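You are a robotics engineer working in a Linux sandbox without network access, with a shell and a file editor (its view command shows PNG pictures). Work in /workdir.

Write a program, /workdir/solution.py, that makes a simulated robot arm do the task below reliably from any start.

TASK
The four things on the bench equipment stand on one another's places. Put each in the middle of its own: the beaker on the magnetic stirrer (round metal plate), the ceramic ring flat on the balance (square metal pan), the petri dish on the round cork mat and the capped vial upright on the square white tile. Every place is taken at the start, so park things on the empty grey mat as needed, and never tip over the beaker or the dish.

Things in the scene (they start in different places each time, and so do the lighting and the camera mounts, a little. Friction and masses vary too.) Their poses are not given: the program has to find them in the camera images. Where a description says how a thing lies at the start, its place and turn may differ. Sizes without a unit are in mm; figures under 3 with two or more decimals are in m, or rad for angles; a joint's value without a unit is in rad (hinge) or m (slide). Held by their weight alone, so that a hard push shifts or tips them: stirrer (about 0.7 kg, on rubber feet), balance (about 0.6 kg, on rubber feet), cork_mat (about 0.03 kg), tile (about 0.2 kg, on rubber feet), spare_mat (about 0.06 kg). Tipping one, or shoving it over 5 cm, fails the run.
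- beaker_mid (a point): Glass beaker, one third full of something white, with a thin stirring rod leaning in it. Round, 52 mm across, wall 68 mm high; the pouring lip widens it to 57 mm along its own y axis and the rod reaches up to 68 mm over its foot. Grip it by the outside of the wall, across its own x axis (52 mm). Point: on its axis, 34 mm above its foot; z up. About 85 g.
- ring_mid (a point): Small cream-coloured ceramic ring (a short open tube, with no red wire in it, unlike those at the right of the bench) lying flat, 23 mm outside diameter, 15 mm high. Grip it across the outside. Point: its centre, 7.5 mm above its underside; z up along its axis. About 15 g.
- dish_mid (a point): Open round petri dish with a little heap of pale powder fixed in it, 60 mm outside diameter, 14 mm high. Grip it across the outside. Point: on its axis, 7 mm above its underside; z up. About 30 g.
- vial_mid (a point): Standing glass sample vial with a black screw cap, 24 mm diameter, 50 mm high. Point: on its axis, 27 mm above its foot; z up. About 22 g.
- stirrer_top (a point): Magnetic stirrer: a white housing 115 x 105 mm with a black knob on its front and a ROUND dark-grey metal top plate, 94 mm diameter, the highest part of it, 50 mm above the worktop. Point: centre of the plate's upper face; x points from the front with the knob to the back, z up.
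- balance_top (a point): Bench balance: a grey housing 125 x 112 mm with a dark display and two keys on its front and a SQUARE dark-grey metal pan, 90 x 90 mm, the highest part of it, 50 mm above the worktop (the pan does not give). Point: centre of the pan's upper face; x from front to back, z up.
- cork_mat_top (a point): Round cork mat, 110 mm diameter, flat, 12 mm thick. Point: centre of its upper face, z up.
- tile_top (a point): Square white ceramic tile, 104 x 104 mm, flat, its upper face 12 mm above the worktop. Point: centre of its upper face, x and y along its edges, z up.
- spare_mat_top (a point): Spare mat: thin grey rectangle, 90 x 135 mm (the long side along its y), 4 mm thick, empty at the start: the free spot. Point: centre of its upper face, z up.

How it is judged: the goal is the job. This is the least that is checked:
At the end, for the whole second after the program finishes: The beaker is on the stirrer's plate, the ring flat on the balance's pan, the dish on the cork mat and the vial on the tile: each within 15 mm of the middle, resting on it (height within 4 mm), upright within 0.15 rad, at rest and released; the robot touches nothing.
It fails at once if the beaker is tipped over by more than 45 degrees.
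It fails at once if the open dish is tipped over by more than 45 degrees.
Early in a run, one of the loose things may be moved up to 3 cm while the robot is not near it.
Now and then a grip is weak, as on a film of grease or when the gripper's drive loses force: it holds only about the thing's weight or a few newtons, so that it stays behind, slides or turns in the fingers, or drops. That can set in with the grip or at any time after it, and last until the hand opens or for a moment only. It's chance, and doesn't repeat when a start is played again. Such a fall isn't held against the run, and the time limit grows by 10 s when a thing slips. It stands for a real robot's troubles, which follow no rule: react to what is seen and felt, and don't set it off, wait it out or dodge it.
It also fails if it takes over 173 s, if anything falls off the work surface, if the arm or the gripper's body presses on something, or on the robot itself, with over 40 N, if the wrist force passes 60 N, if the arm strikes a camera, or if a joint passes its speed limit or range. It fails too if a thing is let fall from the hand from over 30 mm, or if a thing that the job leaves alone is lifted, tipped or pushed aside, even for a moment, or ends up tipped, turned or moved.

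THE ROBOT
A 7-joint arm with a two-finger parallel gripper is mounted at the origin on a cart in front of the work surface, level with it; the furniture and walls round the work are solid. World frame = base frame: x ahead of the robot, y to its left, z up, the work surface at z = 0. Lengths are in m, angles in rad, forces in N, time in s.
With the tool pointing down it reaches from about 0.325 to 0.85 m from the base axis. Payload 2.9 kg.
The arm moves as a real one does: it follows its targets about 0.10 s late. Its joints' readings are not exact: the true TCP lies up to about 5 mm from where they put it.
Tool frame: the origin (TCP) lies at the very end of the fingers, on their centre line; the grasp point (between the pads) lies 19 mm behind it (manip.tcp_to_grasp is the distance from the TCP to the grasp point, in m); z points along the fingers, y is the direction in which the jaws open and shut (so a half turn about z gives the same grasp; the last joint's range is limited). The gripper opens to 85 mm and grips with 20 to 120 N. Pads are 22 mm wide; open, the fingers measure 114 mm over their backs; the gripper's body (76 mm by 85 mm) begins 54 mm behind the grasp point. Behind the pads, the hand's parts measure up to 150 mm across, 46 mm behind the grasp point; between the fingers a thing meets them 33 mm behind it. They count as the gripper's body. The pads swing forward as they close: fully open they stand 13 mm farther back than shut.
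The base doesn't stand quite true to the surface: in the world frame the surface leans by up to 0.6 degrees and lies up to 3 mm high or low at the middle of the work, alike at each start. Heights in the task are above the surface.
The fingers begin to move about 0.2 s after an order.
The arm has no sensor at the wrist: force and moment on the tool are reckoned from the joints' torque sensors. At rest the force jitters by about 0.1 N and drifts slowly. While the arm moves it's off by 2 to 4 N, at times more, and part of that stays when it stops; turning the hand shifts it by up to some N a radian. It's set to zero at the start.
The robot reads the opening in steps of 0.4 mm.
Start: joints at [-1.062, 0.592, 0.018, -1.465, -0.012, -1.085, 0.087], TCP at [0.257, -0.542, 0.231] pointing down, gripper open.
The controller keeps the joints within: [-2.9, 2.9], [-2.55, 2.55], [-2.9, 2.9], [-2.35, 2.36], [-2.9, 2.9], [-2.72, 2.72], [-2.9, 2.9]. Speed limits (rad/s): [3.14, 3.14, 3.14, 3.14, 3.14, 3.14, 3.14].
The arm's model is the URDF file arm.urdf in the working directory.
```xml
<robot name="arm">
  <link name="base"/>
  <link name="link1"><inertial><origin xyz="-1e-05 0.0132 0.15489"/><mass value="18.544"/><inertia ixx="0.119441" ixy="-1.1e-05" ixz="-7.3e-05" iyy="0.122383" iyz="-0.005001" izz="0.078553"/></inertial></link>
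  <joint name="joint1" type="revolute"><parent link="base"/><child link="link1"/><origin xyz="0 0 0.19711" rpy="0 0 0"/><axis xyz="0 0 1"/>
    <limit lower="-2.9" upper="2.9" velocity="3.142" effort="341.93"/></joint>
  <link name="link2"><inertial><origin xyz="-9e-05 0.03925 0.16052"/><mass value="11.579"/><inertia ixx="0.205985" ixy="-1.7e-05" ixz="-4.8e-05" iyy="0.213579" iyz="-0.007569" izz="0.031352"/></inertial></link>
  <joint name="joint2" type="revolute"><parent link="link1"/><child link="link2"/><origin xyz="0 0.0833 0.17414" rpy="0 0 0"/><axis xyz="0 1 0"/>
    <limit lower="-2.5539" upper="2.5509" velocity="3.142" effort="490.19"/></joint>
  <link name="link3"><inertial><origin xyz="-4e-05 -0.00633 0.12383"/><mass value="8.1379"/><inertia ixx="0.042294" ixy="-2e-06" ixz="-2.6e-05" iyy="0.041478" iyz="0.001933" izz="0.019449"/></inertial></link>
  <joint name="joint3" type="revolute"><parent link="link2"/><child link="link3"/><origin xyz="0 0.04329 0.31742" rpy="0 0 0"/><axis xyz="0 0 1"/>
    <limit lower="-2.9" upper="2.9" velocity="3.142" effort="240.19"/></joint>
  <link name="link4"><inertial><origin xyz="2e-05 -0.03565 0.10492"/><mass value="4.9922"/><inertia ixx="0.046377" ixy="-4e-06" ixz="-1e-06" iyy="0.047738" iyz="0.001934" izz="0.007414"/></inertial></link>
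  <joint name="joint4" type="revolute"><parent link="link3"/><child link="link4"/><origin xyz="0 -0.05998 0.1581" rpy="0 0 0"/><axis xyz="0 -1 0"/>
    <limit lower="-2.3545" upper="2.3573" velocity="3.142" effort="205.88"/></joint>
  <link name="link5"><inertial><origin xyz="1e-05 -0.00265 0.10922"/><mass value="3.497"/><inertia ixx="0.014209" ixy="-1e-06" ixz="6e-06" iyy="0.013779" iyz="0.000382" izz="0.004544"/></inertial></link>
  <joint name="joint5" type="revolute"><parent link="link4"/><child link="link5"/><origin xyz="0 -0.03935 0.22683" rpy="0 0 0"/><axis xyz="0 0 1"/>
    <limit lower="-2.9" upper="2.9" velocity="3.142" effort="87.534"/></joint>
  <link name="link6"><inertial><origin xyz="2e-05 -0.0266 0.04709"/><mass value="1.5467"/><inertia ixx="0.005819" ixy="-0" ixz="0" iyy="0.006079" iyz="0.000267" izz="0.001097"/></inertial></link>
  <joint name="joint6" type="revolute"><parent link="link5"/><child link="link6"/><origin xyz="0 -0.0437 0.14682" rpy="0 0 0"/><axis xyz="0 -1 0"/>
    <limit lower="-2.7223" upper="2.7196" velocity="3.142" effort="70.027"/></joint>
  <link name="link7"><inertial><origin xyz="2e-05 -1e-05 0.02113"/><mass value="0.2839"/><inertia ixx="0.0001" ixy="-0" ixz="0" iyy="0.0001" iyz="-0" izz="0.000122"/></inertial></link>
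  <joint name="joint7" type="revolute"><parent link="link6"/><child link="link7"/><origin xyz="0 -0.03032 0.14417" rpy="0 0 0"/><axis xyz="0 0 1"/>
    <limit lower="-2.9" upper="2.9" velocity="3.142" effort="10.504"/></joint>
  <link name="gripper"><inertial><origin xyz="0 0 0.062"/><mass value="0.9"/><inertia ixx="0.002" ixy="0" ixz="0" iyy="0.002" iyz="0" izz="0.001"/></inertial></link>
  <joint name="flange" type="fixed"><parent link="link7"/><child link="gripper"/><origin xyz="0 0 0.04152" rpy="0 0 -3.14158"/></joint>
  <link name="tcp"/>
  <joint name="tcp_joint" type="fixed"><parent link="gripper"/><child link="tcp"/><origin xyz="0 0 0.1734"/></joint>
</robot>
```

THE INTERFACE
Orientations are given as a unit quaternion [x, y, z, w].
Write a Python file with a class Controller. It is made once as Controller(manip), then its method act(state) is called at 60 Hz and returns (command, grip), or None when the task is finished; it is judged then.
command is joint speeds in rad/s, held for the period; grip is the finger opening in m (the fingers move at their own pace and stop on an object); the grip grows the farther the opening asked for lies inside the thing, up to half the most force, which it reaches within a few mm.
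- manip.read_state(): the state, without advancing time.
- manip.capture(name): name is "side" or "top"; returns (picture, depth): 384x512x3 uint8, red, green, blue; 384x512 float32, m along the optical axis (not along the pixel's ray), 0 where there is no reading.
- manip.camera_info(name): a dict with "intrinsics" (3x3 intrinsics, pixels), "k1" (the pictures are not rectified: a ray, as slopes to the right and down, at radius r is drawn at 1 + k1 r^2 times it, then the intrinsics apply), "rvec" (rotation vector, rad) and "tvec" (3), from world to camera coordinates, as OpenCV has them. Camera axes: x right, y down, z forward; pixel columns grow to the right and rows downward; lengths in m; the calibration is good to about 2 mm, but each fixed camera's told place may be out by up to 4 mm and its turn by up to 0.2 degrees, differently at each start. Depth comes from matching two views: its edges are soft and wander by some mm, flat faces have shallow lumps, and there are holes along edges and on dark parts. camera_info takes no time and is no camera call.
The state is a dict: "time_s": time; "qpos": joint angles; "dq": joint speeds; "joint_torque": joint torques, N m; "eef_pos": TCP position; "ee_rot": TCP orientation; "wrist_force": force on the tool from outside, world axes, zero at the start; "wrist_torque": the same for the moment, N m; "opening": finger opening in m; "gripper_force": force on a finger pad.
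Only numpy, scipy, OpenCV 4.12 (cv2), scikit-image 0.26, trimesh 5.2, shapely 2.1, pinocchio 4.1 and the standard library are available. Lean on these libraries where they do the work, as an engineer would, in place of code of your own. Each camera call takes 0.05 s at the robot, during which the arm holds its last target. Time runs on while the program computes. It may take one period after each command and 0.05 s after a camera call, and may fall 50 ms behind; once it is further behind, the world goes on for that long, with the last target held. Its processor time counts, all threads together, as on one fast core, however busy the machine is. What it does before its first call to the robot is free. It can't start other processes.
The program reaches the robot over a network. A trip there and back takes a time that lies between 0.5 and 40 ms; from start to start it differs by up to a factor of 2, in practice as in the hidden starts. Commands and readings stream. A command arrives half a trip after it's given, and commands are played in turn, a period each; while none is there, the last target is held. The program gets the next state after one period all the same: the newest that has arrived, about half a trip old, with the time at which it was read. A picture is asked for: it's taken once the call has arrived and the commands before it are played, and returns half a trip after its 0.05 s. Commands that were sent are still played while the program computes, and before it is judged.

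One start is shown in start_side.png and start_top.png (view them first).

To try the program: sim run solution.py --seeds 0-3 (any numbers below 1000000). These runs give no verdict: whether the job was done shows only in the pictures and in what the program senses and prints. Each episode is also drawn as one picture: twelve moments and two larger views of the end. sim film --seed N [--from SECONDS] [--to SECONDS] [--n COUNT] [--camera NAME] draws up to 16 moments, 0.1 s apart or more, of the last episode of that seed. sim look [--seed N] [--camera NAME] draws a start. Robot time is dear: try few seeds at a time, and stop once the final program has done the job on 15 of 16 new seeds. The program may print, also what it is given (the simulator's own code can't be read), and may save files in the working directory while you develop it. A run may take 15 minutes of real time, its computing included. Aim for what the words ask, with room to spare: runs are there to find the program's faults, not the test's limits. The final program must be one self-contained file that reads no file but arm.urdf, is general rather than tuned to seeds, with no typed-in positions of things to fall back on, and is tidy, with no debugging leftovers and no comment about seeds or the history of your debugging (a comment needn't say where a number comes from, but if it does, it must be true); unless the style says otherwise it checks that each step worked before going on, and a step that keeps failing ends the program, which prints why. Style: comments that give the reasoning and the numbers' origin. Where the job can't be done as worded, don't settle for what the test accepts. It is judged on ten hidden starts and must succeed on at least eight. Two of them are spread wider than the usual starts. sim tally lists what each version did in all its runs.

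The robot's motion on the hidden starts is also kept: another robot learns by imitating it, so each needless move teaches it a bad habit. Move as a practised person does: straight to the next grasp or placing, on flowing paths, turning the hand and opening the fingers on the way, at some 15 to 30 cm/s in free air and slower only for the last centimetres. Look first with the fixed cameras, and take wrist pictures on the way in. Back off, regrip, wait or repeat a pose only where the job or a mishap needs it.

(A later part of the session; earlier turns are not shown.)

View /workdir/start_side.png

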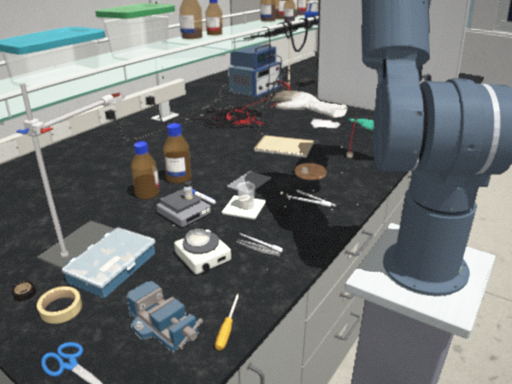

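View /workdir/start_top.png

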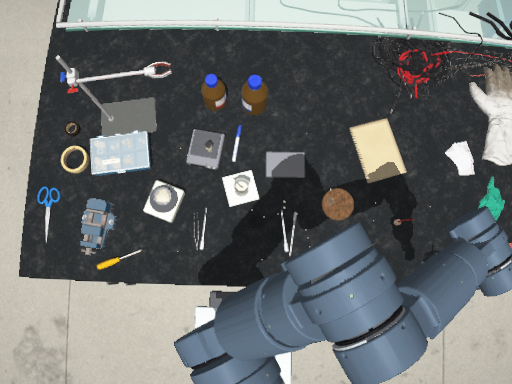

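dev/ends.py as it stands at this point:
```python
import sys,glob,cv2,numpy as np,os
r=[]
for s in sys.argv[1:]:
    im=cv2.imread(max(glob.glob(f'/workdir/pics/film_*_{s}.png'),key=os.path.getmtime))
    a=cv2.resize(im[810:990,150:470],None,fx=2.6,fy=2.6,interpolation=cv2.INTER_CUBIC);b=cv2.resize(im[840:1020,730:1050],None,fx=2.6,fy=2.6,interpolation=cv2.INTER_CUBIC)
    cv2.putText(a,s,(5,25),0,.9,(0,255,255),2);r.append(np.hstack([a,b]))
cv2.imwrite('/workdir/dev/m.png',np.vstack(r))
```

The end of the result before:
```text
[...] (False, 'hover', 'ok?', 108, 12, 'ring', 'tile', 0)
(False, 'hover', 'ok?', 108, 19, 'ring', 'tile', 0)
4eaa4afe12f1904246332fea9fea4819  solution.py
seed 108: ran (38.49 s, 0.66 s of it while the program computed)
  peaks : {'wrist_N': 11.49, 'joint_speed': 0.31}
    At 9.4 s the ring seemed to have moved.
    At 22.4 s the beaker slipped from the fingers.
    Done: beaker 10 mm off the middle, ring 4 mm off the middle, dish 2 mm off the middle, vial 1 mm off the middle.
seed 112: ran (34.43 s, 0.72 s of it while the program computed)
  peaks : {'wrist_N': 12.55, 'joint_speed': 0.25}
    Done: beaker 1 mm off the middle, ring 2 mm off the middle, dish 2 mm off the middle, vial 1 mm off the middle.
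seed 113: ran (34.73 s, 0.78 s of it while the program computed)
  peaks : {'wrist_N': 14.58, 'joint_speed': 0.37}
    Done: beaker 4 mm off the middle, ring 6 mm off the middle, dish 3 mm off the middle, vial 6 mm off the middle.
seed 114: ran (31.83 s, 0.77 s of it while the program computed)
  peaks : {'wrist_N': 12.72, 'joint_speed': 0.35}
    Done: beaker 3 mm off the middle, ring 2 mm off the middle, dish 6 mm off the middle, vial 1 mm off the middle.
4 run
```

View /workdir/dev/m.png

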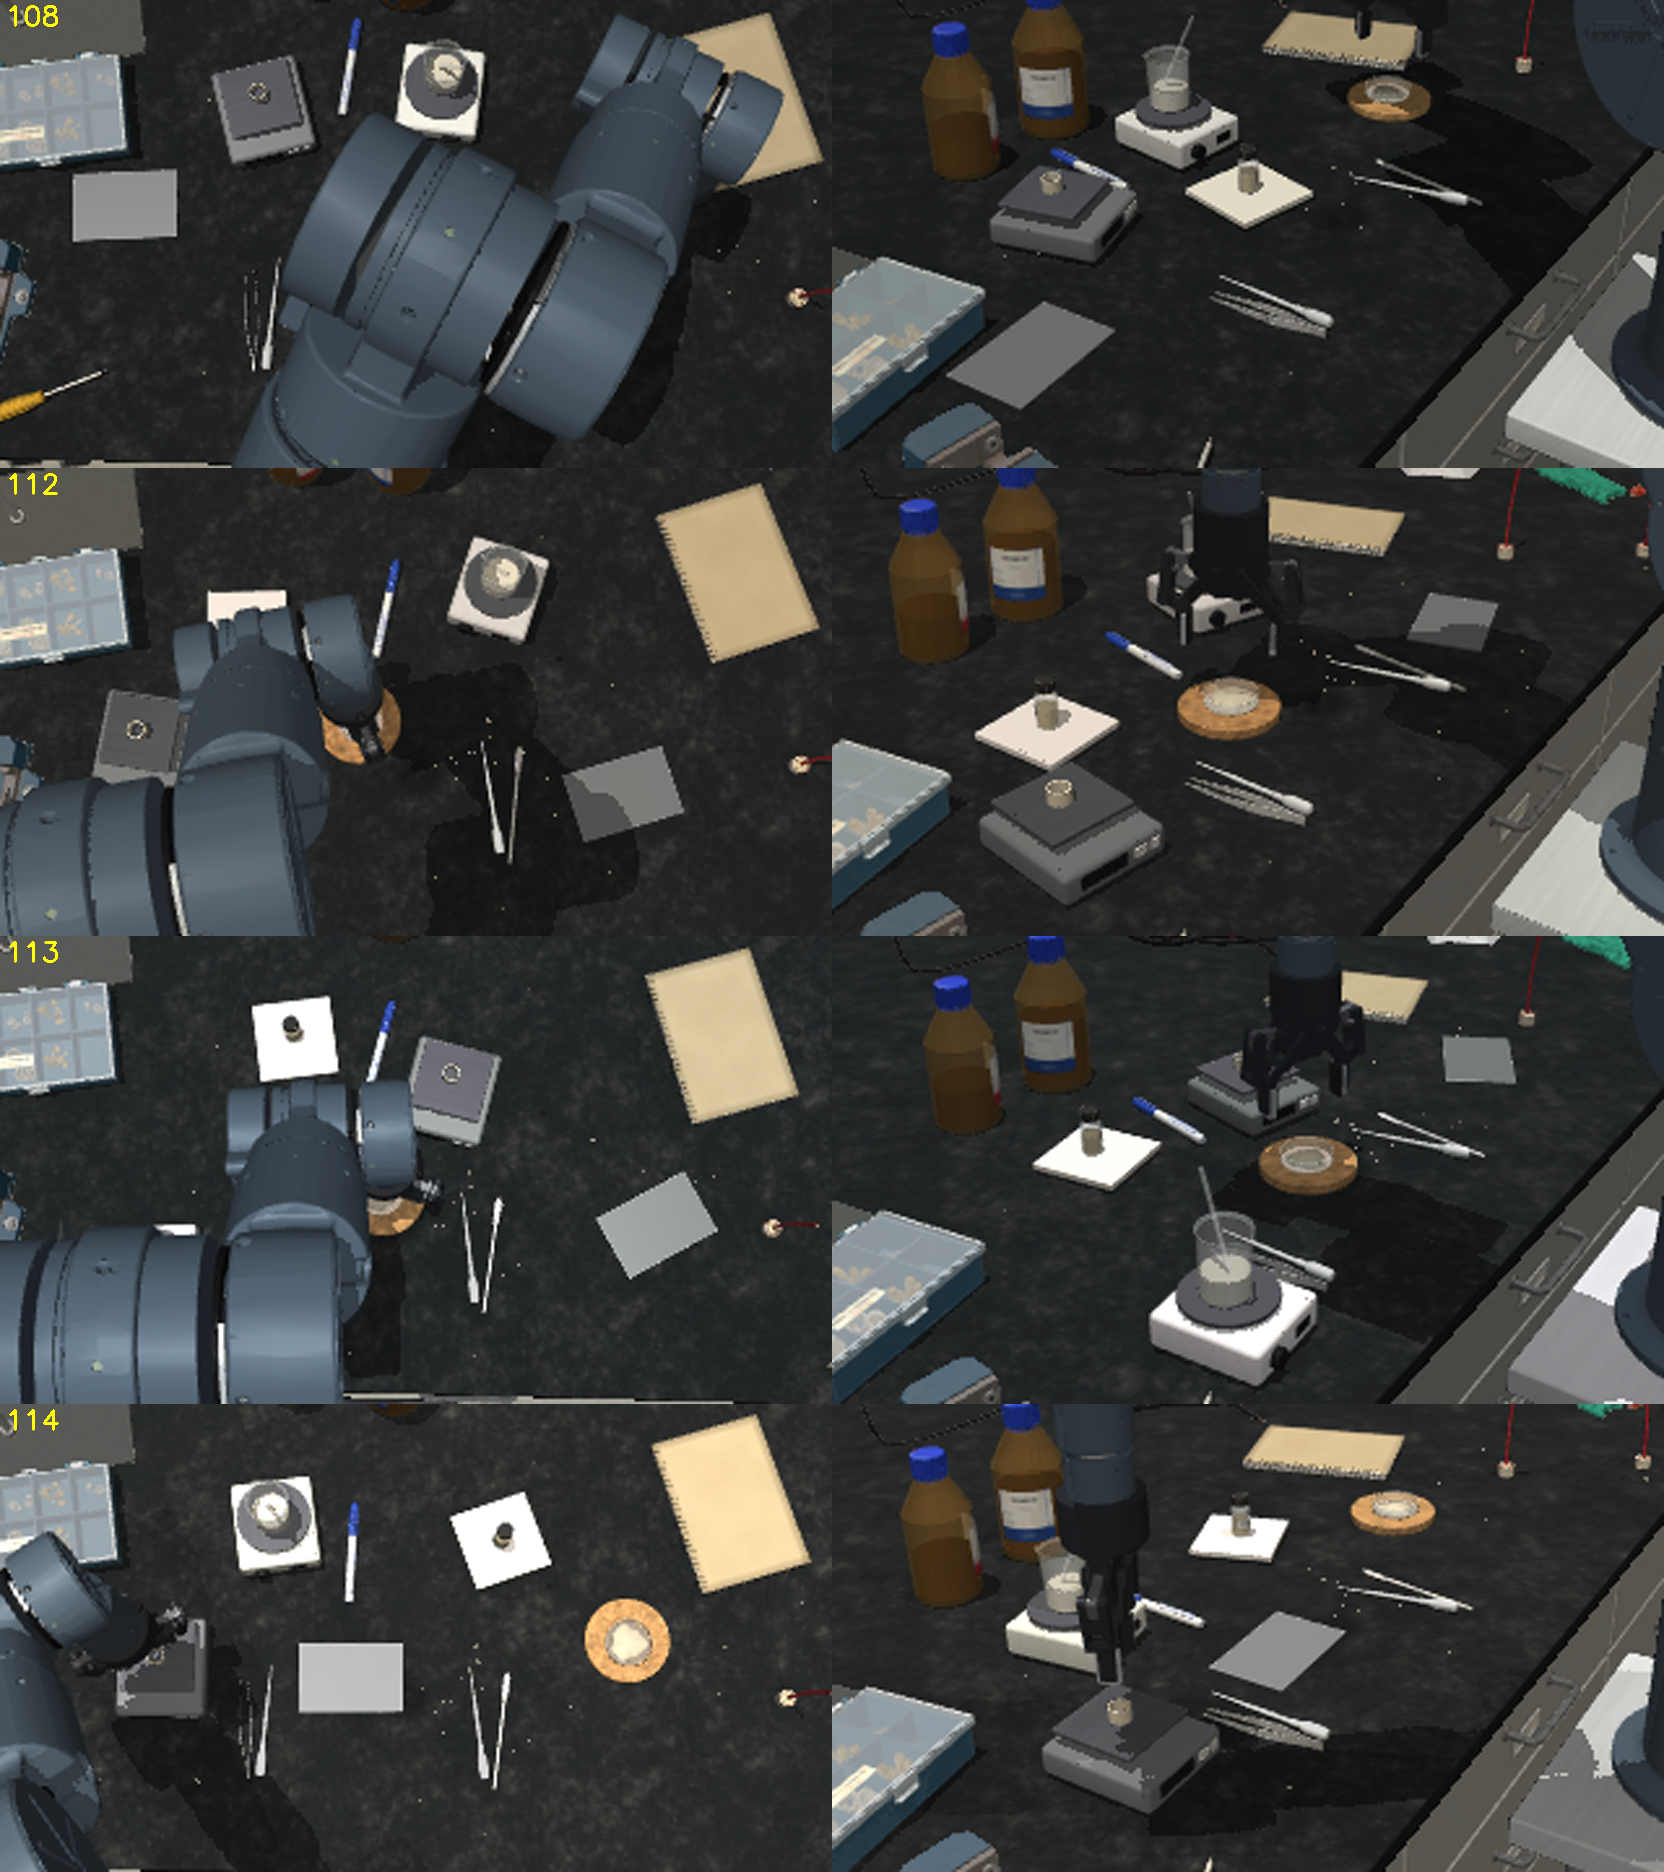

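```bash
cd /workdir; sim run solution.py --seeds 115-118 | grep -v "drawn\|printed" | sed 's/(forces.*limit)//'; python3 dev/ends.py 115 116 117 118
```

View /workdir/dev/m.png

```text
seed 115: ran (38.53 s, 0.68 s of it while the program computed)
  peaks : {'wrist_N': 12.86, 'joint_speed': 0.27}
    Done: beaker 4 mm off the middle, ring 2 mm off the middle, dish 3 mm off the middle, vial 1 mm off the middle.
seed 116: ran (37.19 s, 0.71 s of it while the program computed)
  peaks : {'wrist_N': 12.04, 'joint_speed': 0.31}
    Done: beaker 1 mm off the middle, ring 1 mm off the middle, dish 3 mm off the middle, vial 1 mm off the middle.
seed 117: ran (41.25 s, 0.67 s of it while the program computed)
  peaks : {'wrist_N': 15.86, 'joint_speed': 0.32}
    Done: beaker 3 mm off the middle, ring 1 mm off the middle, dish 2 mm off the middle, vial 2 mm off the middle.
seed 118: ran (41.23 s, 0.76 s of it while the program computed)
  peaks : {'wrist_N': 12.9, 'joint_speed': 0.29}
    Done: beaker 2 mm off the middle, ring 2 mm off the middle, dish 2 mm off the middle, vial 4 mm off the middle.
4 run
```

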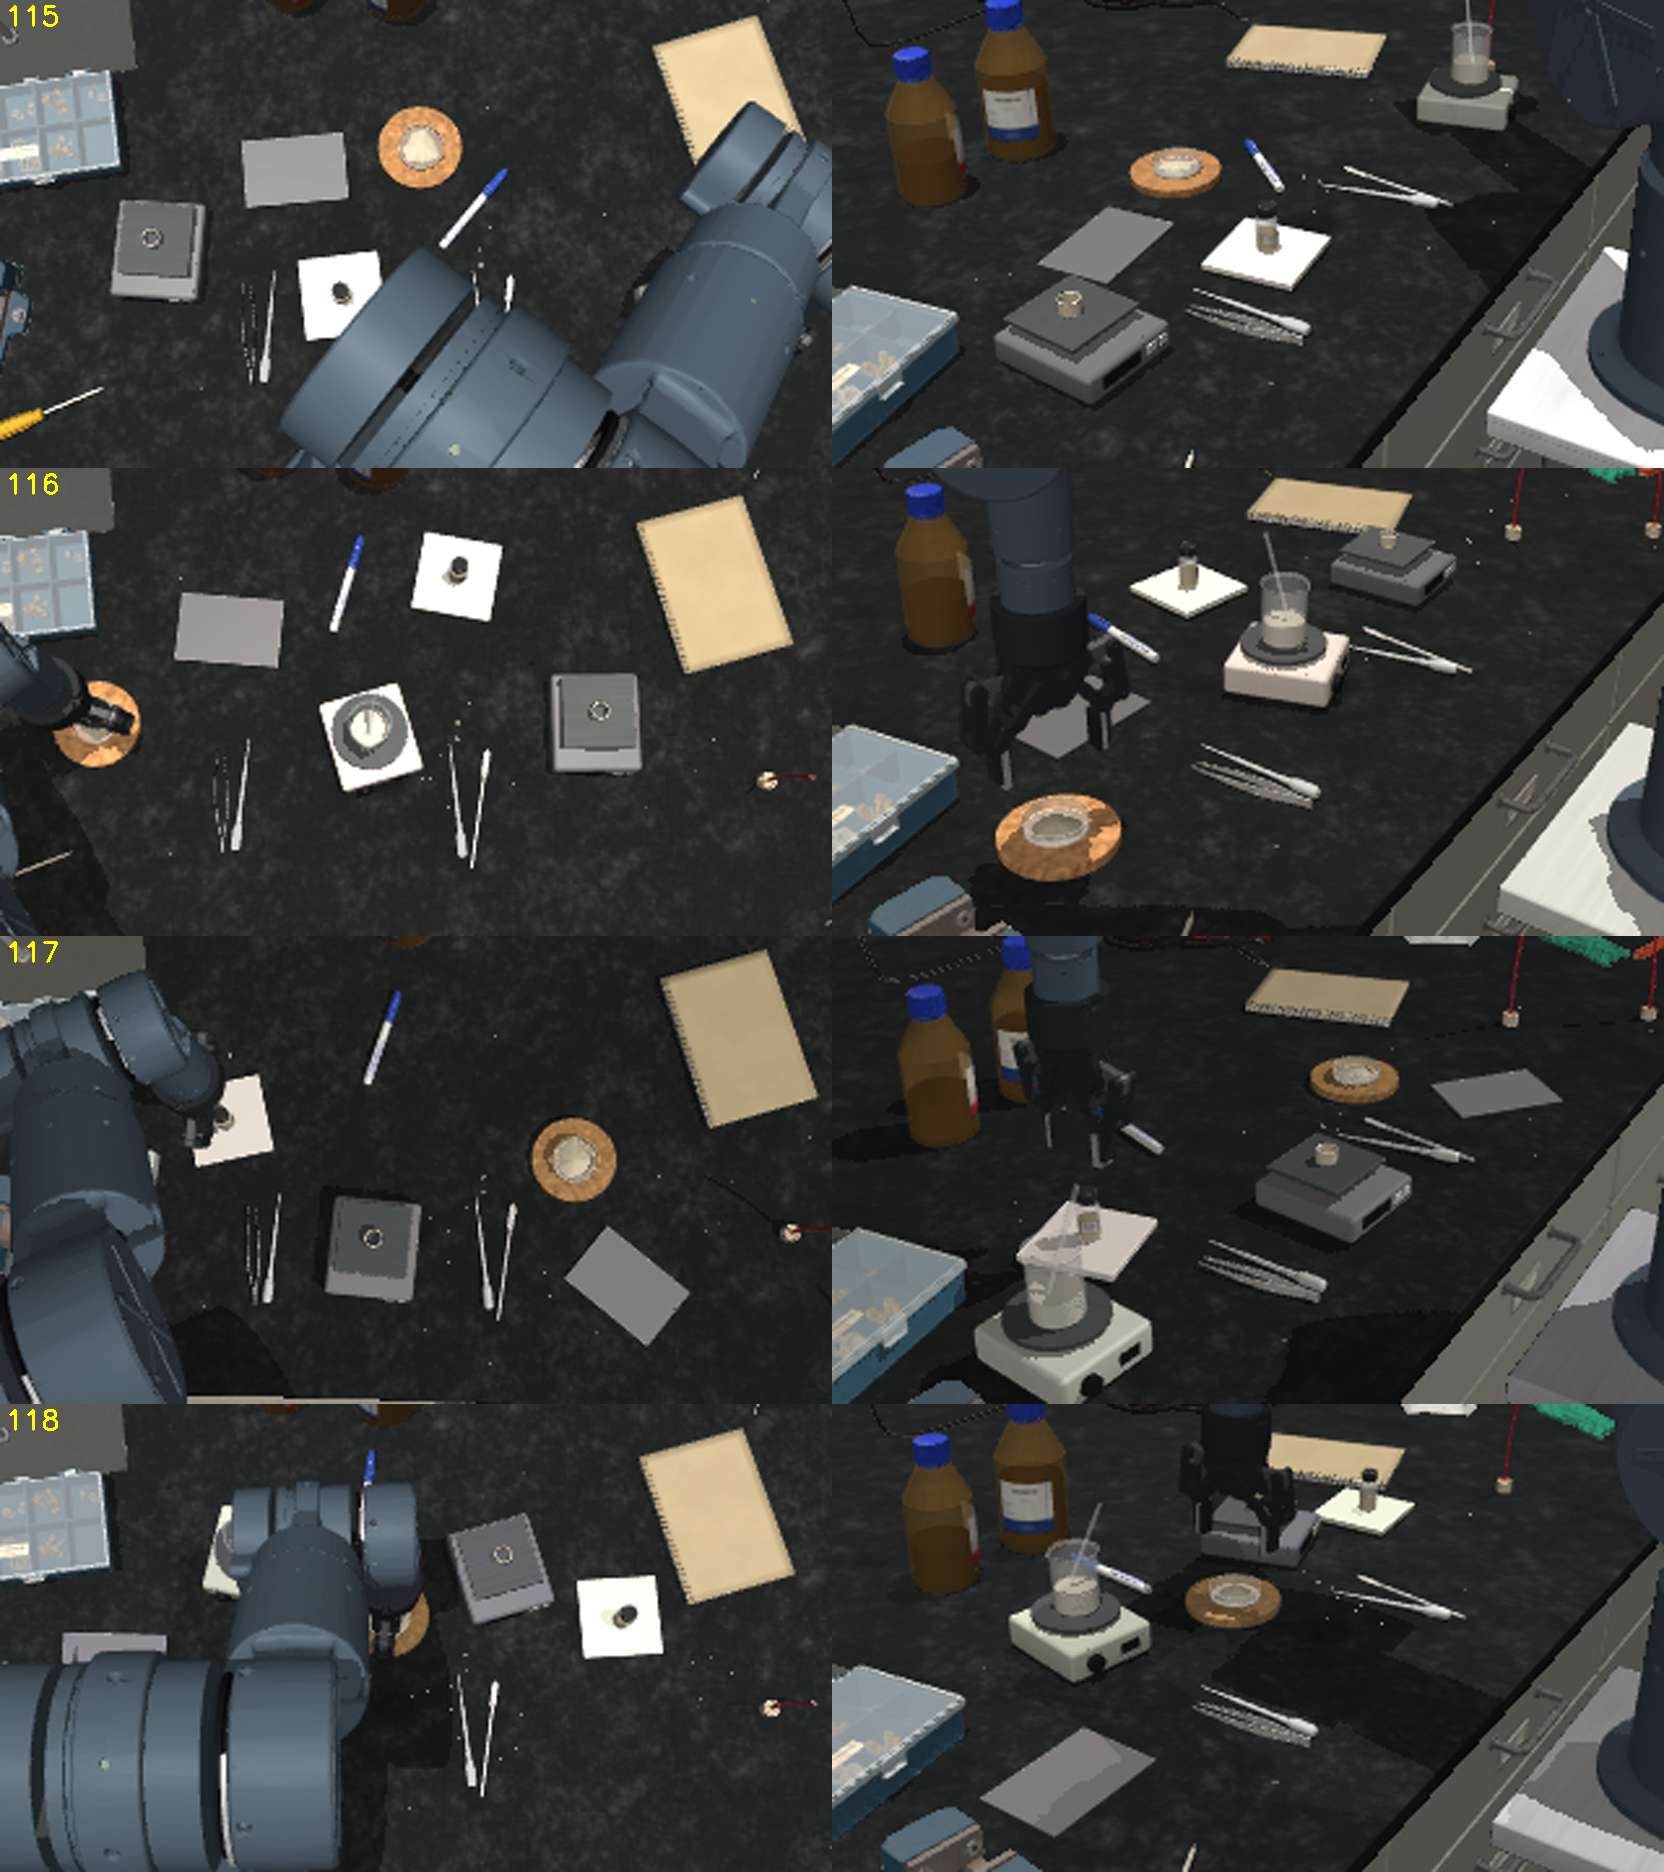

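```bash
cd /workdir; sim run solution.py --seeds 119-122 | grep -v "drawn\|printed" | sed 's/(forces.*limit)//'; python3 dev/ends.py 119 120 121 122
```

View /workdir/dev/m.png

```text
seed 119: ran (40.34 s, 0.72 s of it while the program computed)
  peaks : {'wrist_N': 13.64, 'joint_speed': 0.36}
    At 3.6 s the ring slipped from the fingers.
    Done: beaker 1 mm off the middle, ring 6 mm off the middle, dish 2 mm off the middle, vial 1 mm off the middle.
seed 120: ran (38.18 s, 0.72 s of it while the program computed)
  peaks : {'wrist_N': 11.36, 'joint_speed': 0.31}
    Done: beaker 5 mm off the middle, ring 1 mm off the middle, dish 1 mm off the middle, vial 1 mm off the middle.
seed 121: ran (43.86 s, 0.72 s of it while the program computed)
  peaks : {'wrist_N': 12.49, 'joint_speed': 0.27}
    Done: beaker 2 mm off the middle, ring 2 mm off the middle, dish 5 mm off the middle, vial 1 mm off the middle.
seed 122: ran (33.99 s, 0.64 s of it while the program computed)
  peaks : {'wrist_N': 15.8, 'joint_speed': 0.26}
    Done: beaker 2 mm off the middle, ring 3 mm off the middle, dish 5 mm off the middle, vial 5 mm off the middle.
4 run
```

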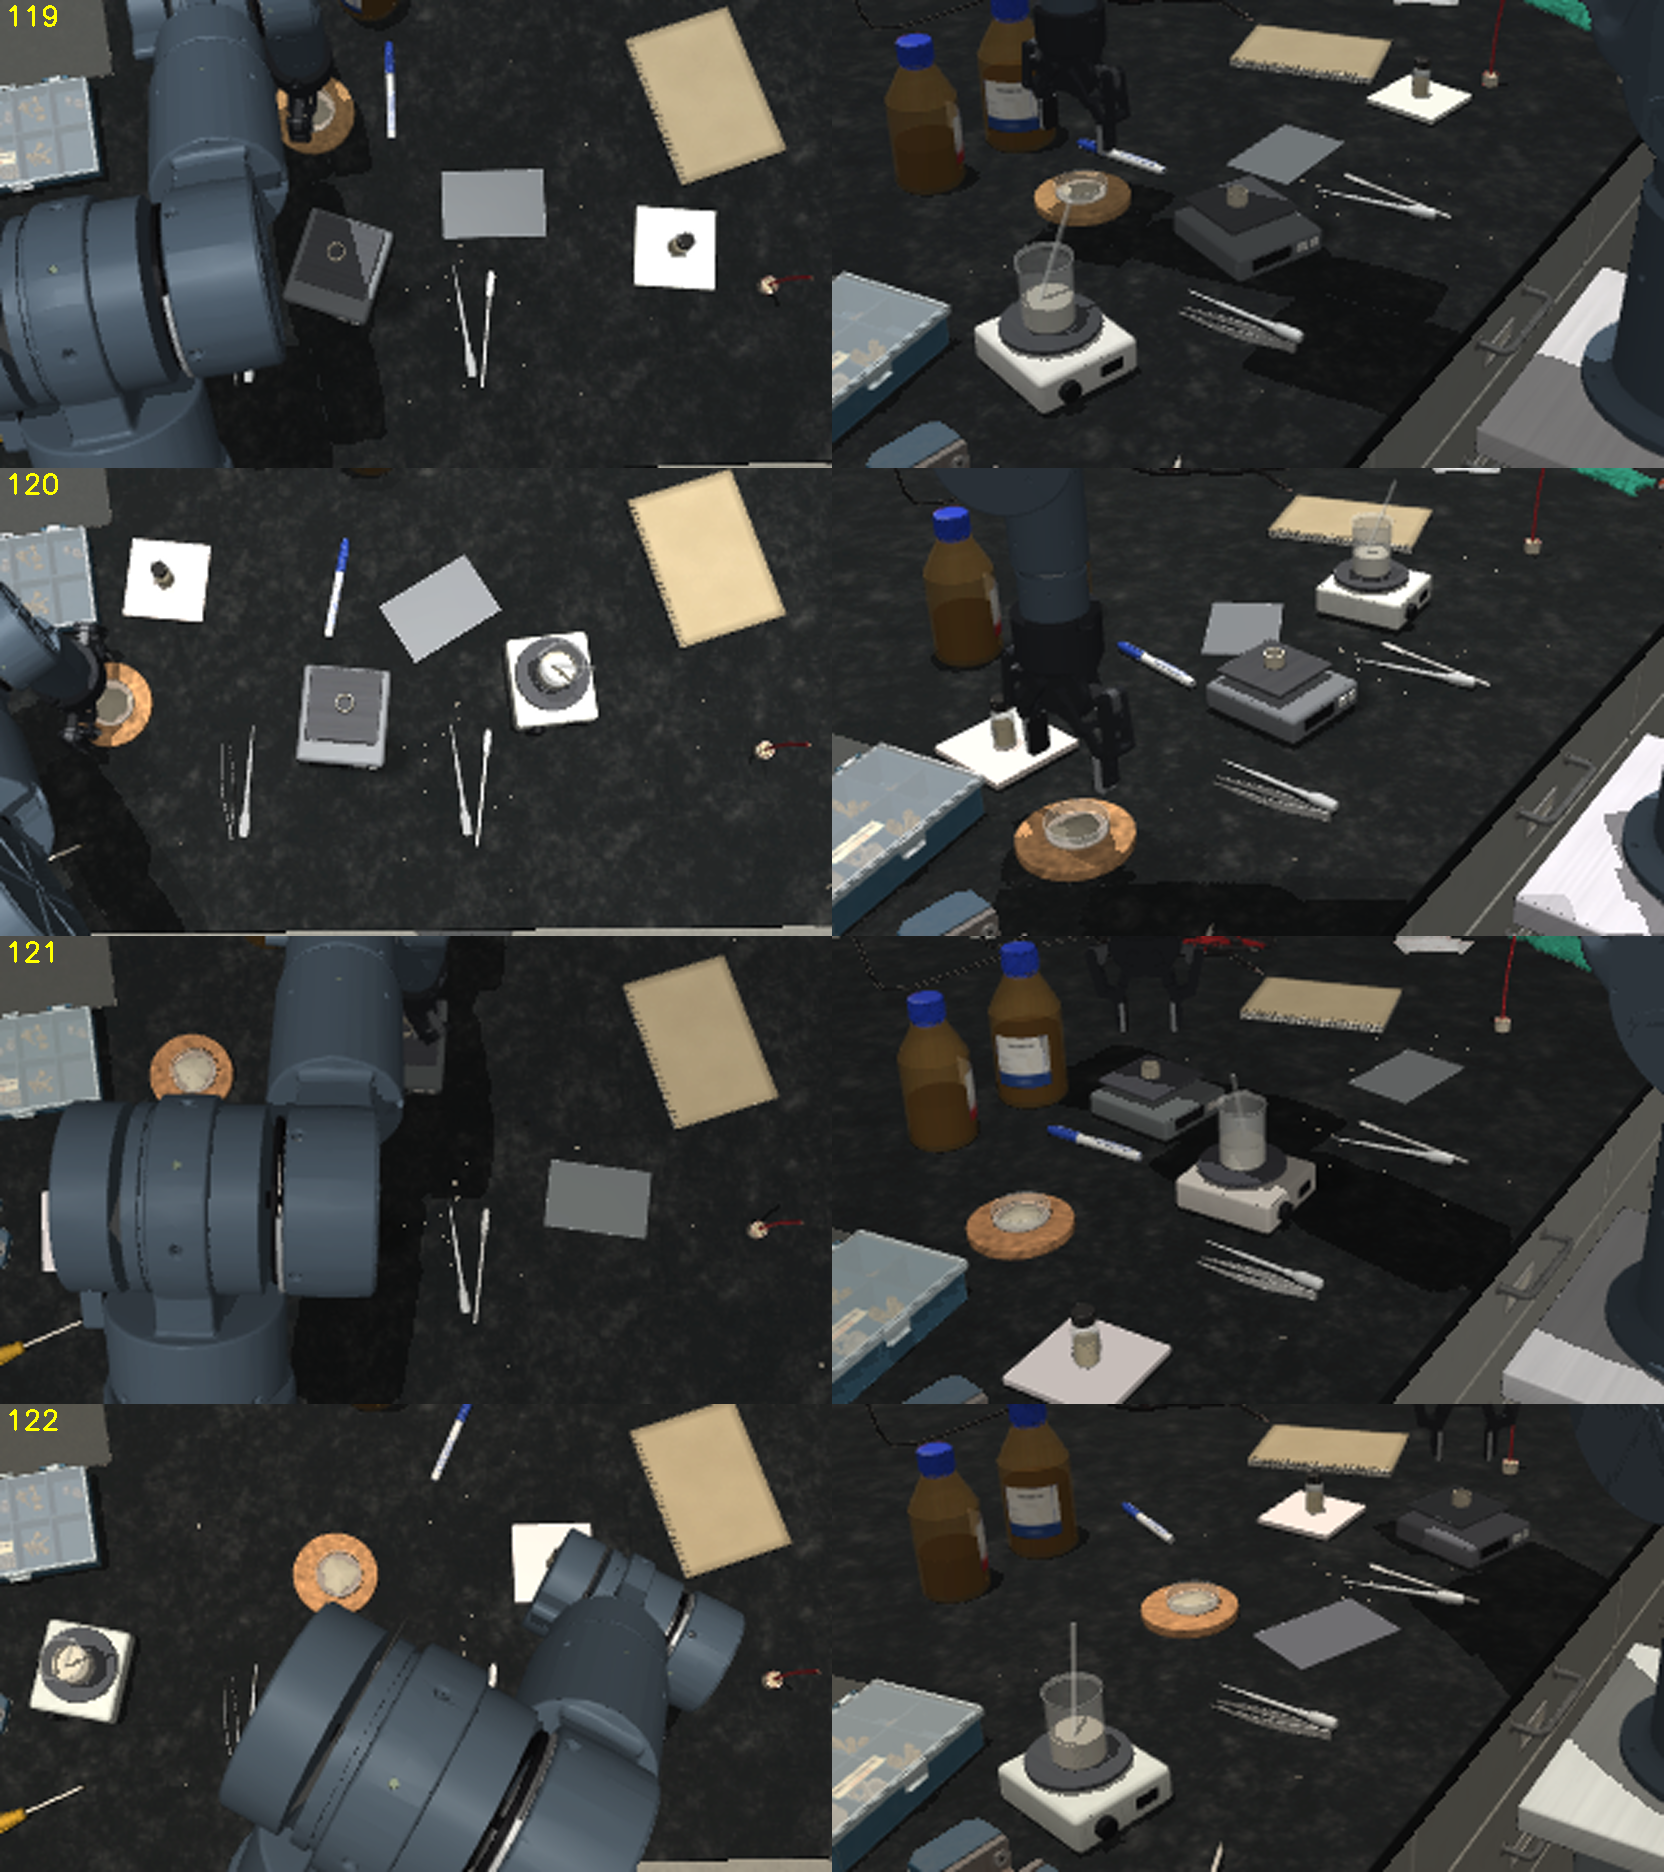

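```bash
cd /workdir; sim run solution.py --seeds 123-127 | grep -v "drawn\|printed" | sed 's/(forces.*limit)//'; sed -i 's/2\.6/2.2/g' dev/ends.py; python3 dev/ends.py 123 124 125 126 127
```

View /workdir/dev/m.png

```text
seed 123: ran (34.18 s, 0.65 s of it while the program computed)
  peaks : {'wrist_N': 13.24, 'joint_speed': 0.24}
    Done: beaker 1 mm off the middle, ring 4 mm off the middle, dish 2 mm off the middle, vial 2 mm off the middle.
seed 124: ran (38.23 s, 0.62 s of it while the program computed)
  peaks : {'wrist_N': 16.23, 'joint_speed': 0.32}
    Done: beaker 0 mm off the middle, ring 1 mm off the middle, dish 1 mm off the middle, vial 2 mm off the middle.
seed 125: ran (53.29 s, 0.62 s of it while the program computed)
  peaks : {'wrist_N': 29.58, 'joint_speed': 0.25}
    Giving up: the beaker is still not in place after 9 tries.
seed 126: ran (37.03 s, 0.66 s of it while the program computed)
  peaks : {'wrist_N': 18.22, 'joint_speed': 0.49}
    Done: beaker 5 mm off the middle, ring 5 mm off the middle, dish 3 mm off the middle, vial 1 mm off the middle.
seed 127: ran (42.13 s, 0.58 s of it while the program computed)
  peaks : {'wrist_N': 15.46, 'joint_speed': 0.25}
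    Done: beaker 1 mm off the middle, ring 3 mm off the middle, dish 2 mm off the middle, vial 2 mm off the middle.
5 run
```

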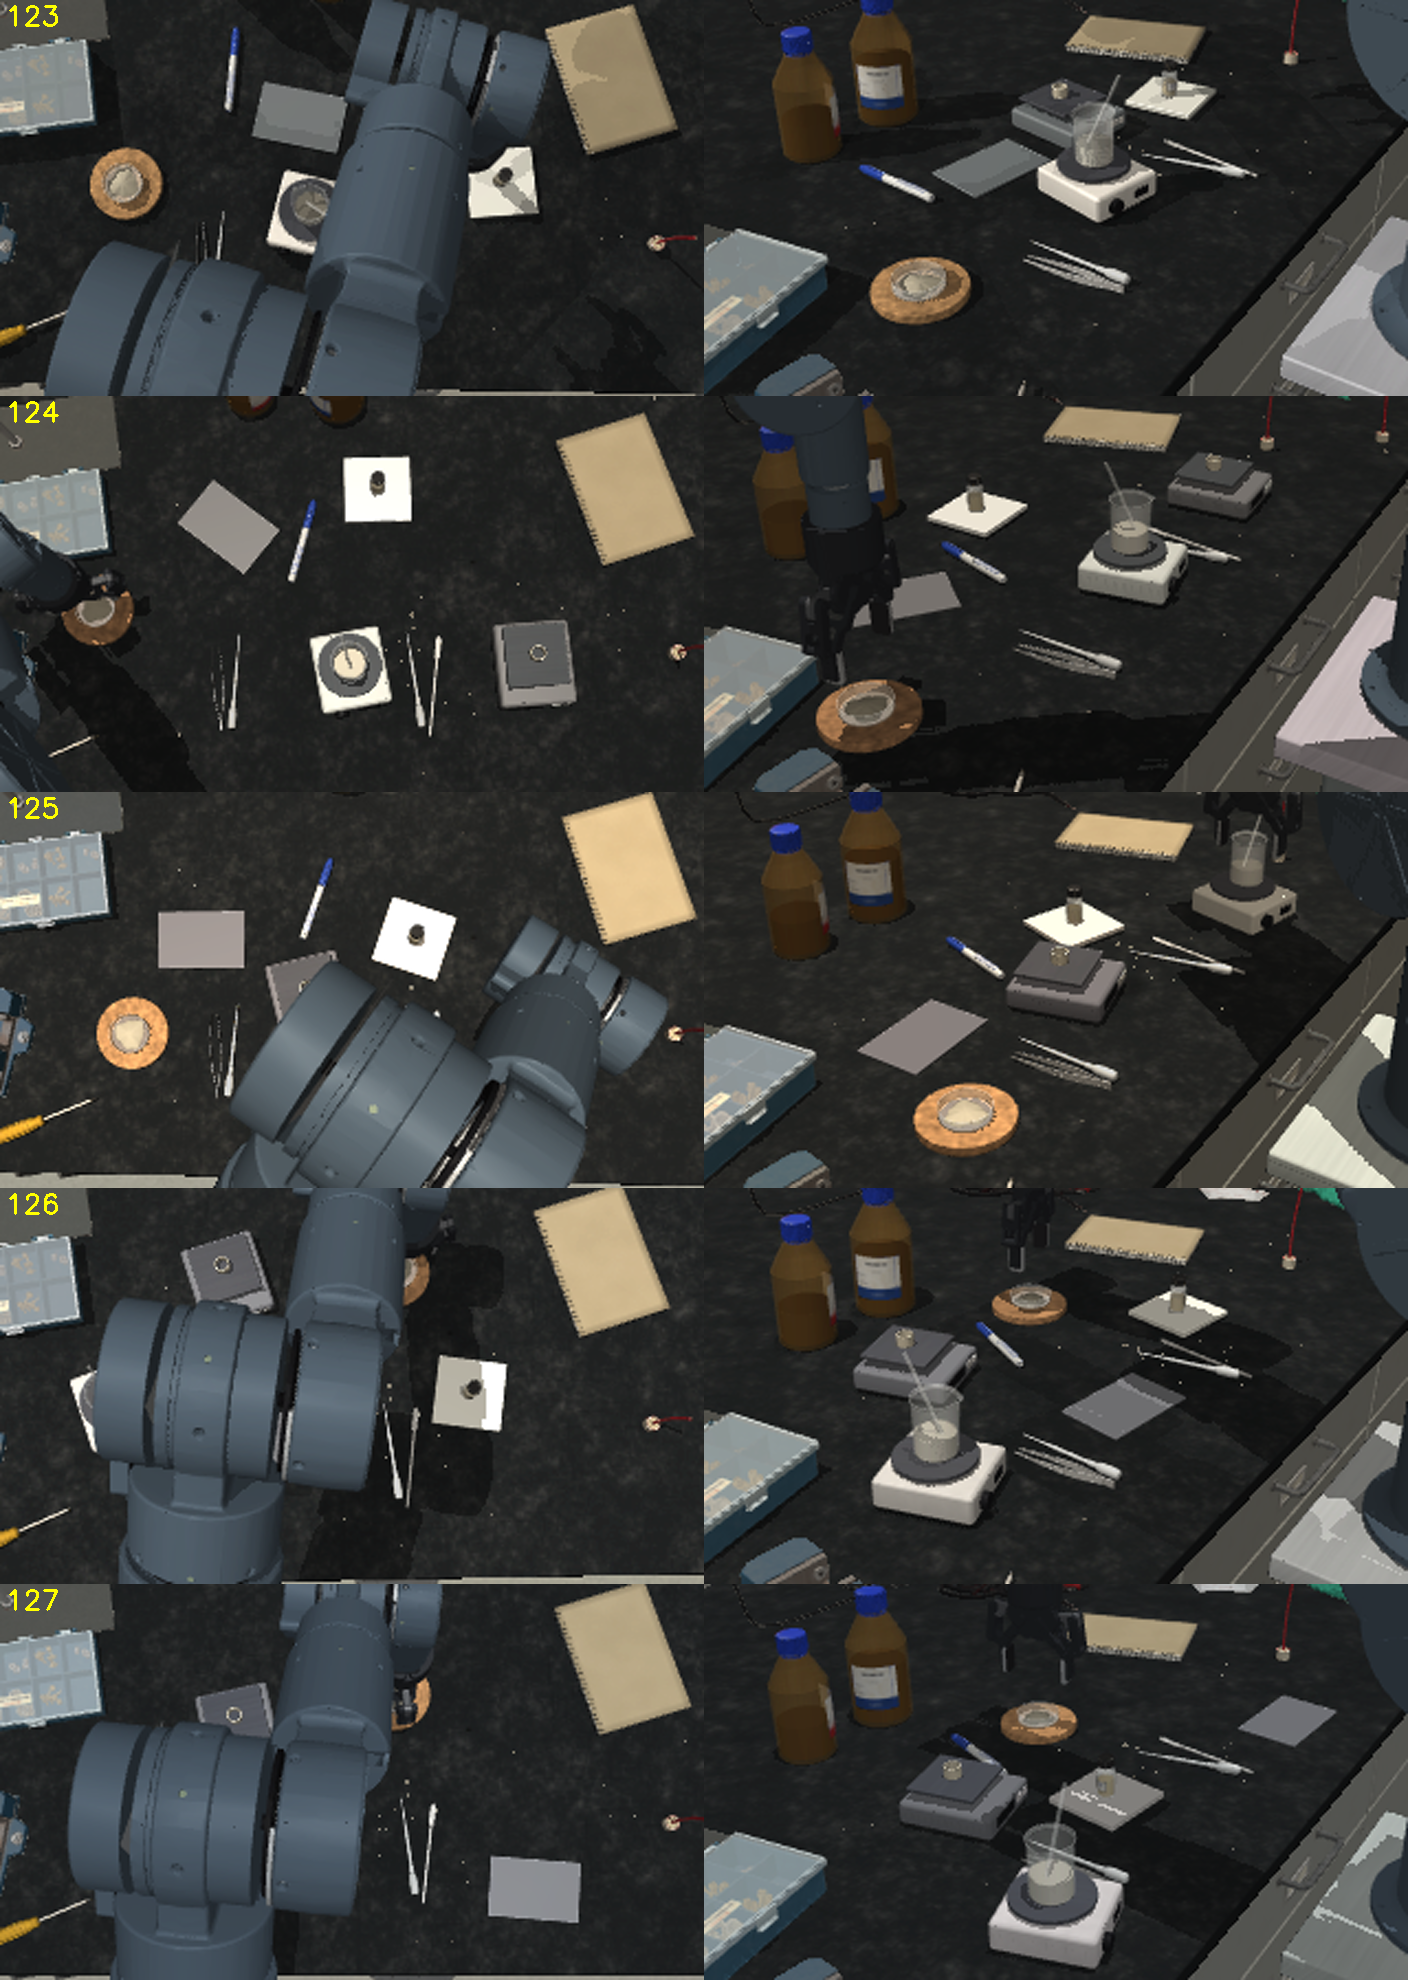

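```bash
cd /workdir; sim film --seed 125 --from 28 --to 53 --n 16; sim film --seed 125 --from 52 --to 53.2 --n 1 --camera side; python3 - <<'E'
import cv2,glob,os
im=cv2.imread(max(glob.glob('/workdir/pics/film_*_125.png'),key=os.path.getmtime))
cv2.imwrite('/workdir/dev/m2.png',cv2.resize(im[845:915,945:1035],None,fx=10,fy=10,interpolation=cv2.INTER_CUBIC))
E
sim tally | tail -8; md5sum solution.py; ls -t pics | head -3
```

View /workdir/dev/m2.png

```text
picture: /workdir/pics/part_3_125.png
picture: /workdir/pics/part_4_125.png
version 9, dev/run.py: 2 runs, on seeds 26-27; peak wrist force 15 N, highest fall 60 mm, largest shift of a thing to be left alone 0 mm
version 10, dev/run.py: 2 runs, on seeds 26,28; peak wrist force 37 N, highest fall 76 mm, largest shift of a thing to be left alone 0 mm
version 11, solution.py: 8 runs, on seeds 100-107; peak wrist force 20 N, highest fall 0 mm, largest shift of a thing to be left alone 0 mm
version 12, dev/run.py: 1 runs, on seeds 107; peak wrist force 16 N, highest fall 0 mm, largest shift of a thing to be left alone 0 mm
version 13, dev/run.py: 1 runs, on seeds 29; peak wrist force 46 N, highest fall 46 mm, largest shift of a thing to be left alone 0 mm
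version 14, solution.py: 4 runs, on seeds 108-111; peak wrist force 26 N, highest fall 0 mm, largest shift of a thing to be left alone 0 mm
version 15, dev/run.py: 1 runs, on seeds 108; peak wrist force 25 N, highest fall 0 mm, largest shift of a thing to be left alone 0 mm
version 16, solution.py as it stands: 17 runs, on seeds 108,112-127; peak wrist force 30 N, highest fall 0 mm, largest shift of a thing to be left alone 0 mm
4eaa4afe12f1904246332fea9fea4819  solution.py
part_4_125.png
part_3_125.png
film_82_127.png
```

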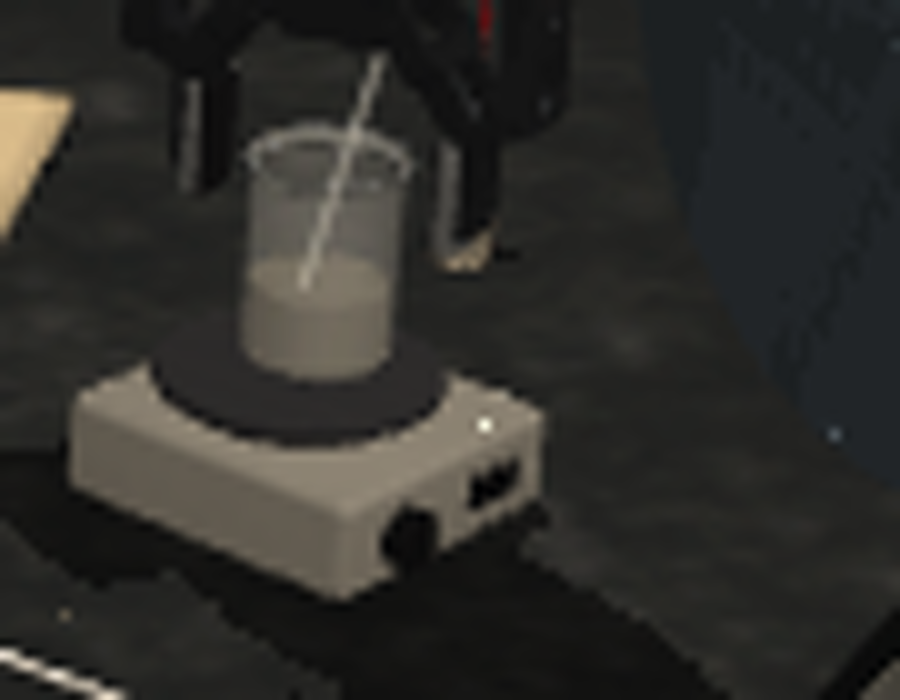

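View /workdir/pics/part_3_125.png

```bash
cd /workdir; sim tally | head -8; grep -n -i "seed\|debug\|todo\|open(" solution.py; grep -n "print(" solution.py; rm -rf __pycache__; wc -l solution.py
```

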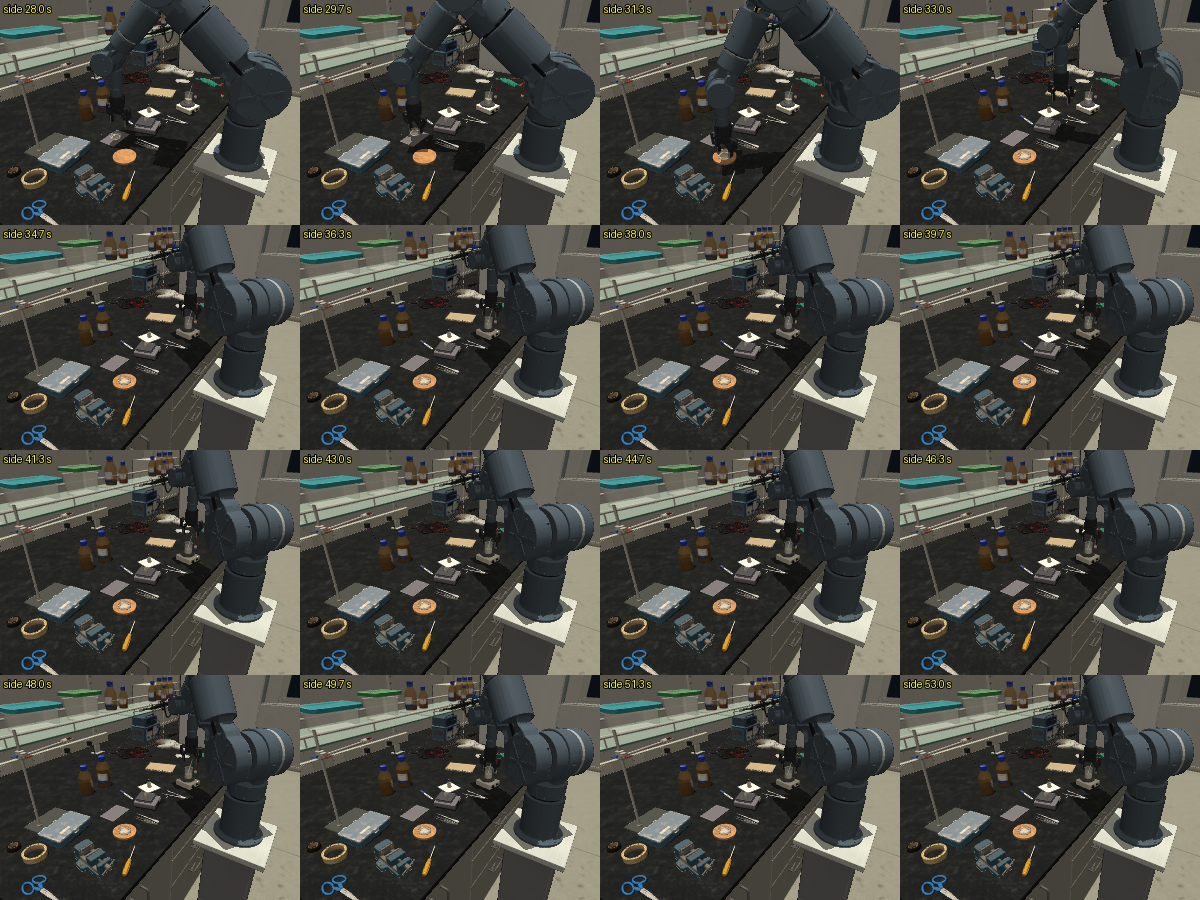

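```text
versions 1-4: 28 runs
version 5, dev/run.py: 8 runs, on seeds 2-9; peak wrist force 28 N, highest fall 0 mm, largest shift of a thing to be left alone 0 mm
version 6, dev/run.py: 6 runs, on seeds 10-15; peak wrist force 60 N, highest fall 7 mm, largest shift of a thing to be left alone 0 mm
version 7, dev/run.py: 2 runs, on seeds 24-25; peak wrist force 20 N, highest fall 0 mm, largest shift of a thing to be left alone 0 mm
version 8, dev/run.py: 2 runs, on seeds 26-27; peak wrist force 24 N, highest fall 82 mm, largest shift of a thing to be left alone 8 mm
version 9, dev/run.py: 2 runs, on seeds 26-27; peak wrist force 15 N, highest fall 60 mm, largest shift of a thing to be left alone 0 mm
version 10, dev/run.py: 2 runs, on seeds 26,28; peak wrist force 37 N, highest fall 76 mm, largest shift of a thing to be left alone 0 mm
version 11, solution.py: 8 runs, on seeds 100-107; peak wrist force 20 N, highest fall 0 mm, largest shift of a thing to be left alone 0 mm
1142:            yield from self._open(width + 0.008)
1204:        yield from self._open(self.grip)
1219:    def _open(self, opening):
1238:            yield from self._open(opening_for(self.grasp.width))
967:            print(f"Giving up: {reason}.")
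999:                print(f"At {self.state['time_s']:.1f} s {mishap}.")
1130:            print(f"At {self.state['time_s']:.1f} s the {thing.name} seemed to have moved.")
1141:            print(f"At {self.state['time_s']:.1f} s the grip on the {thing.name} was weak.")
1194:            print(f"At {self.state['time_s']:.1f} s the {thing.name} bumped into something.")
1267:        print("Done: " + ", ".join(f"{name} {result(thing)}" for name, thing in self.scene.things.items()) + ".")
1267 solution.py
```

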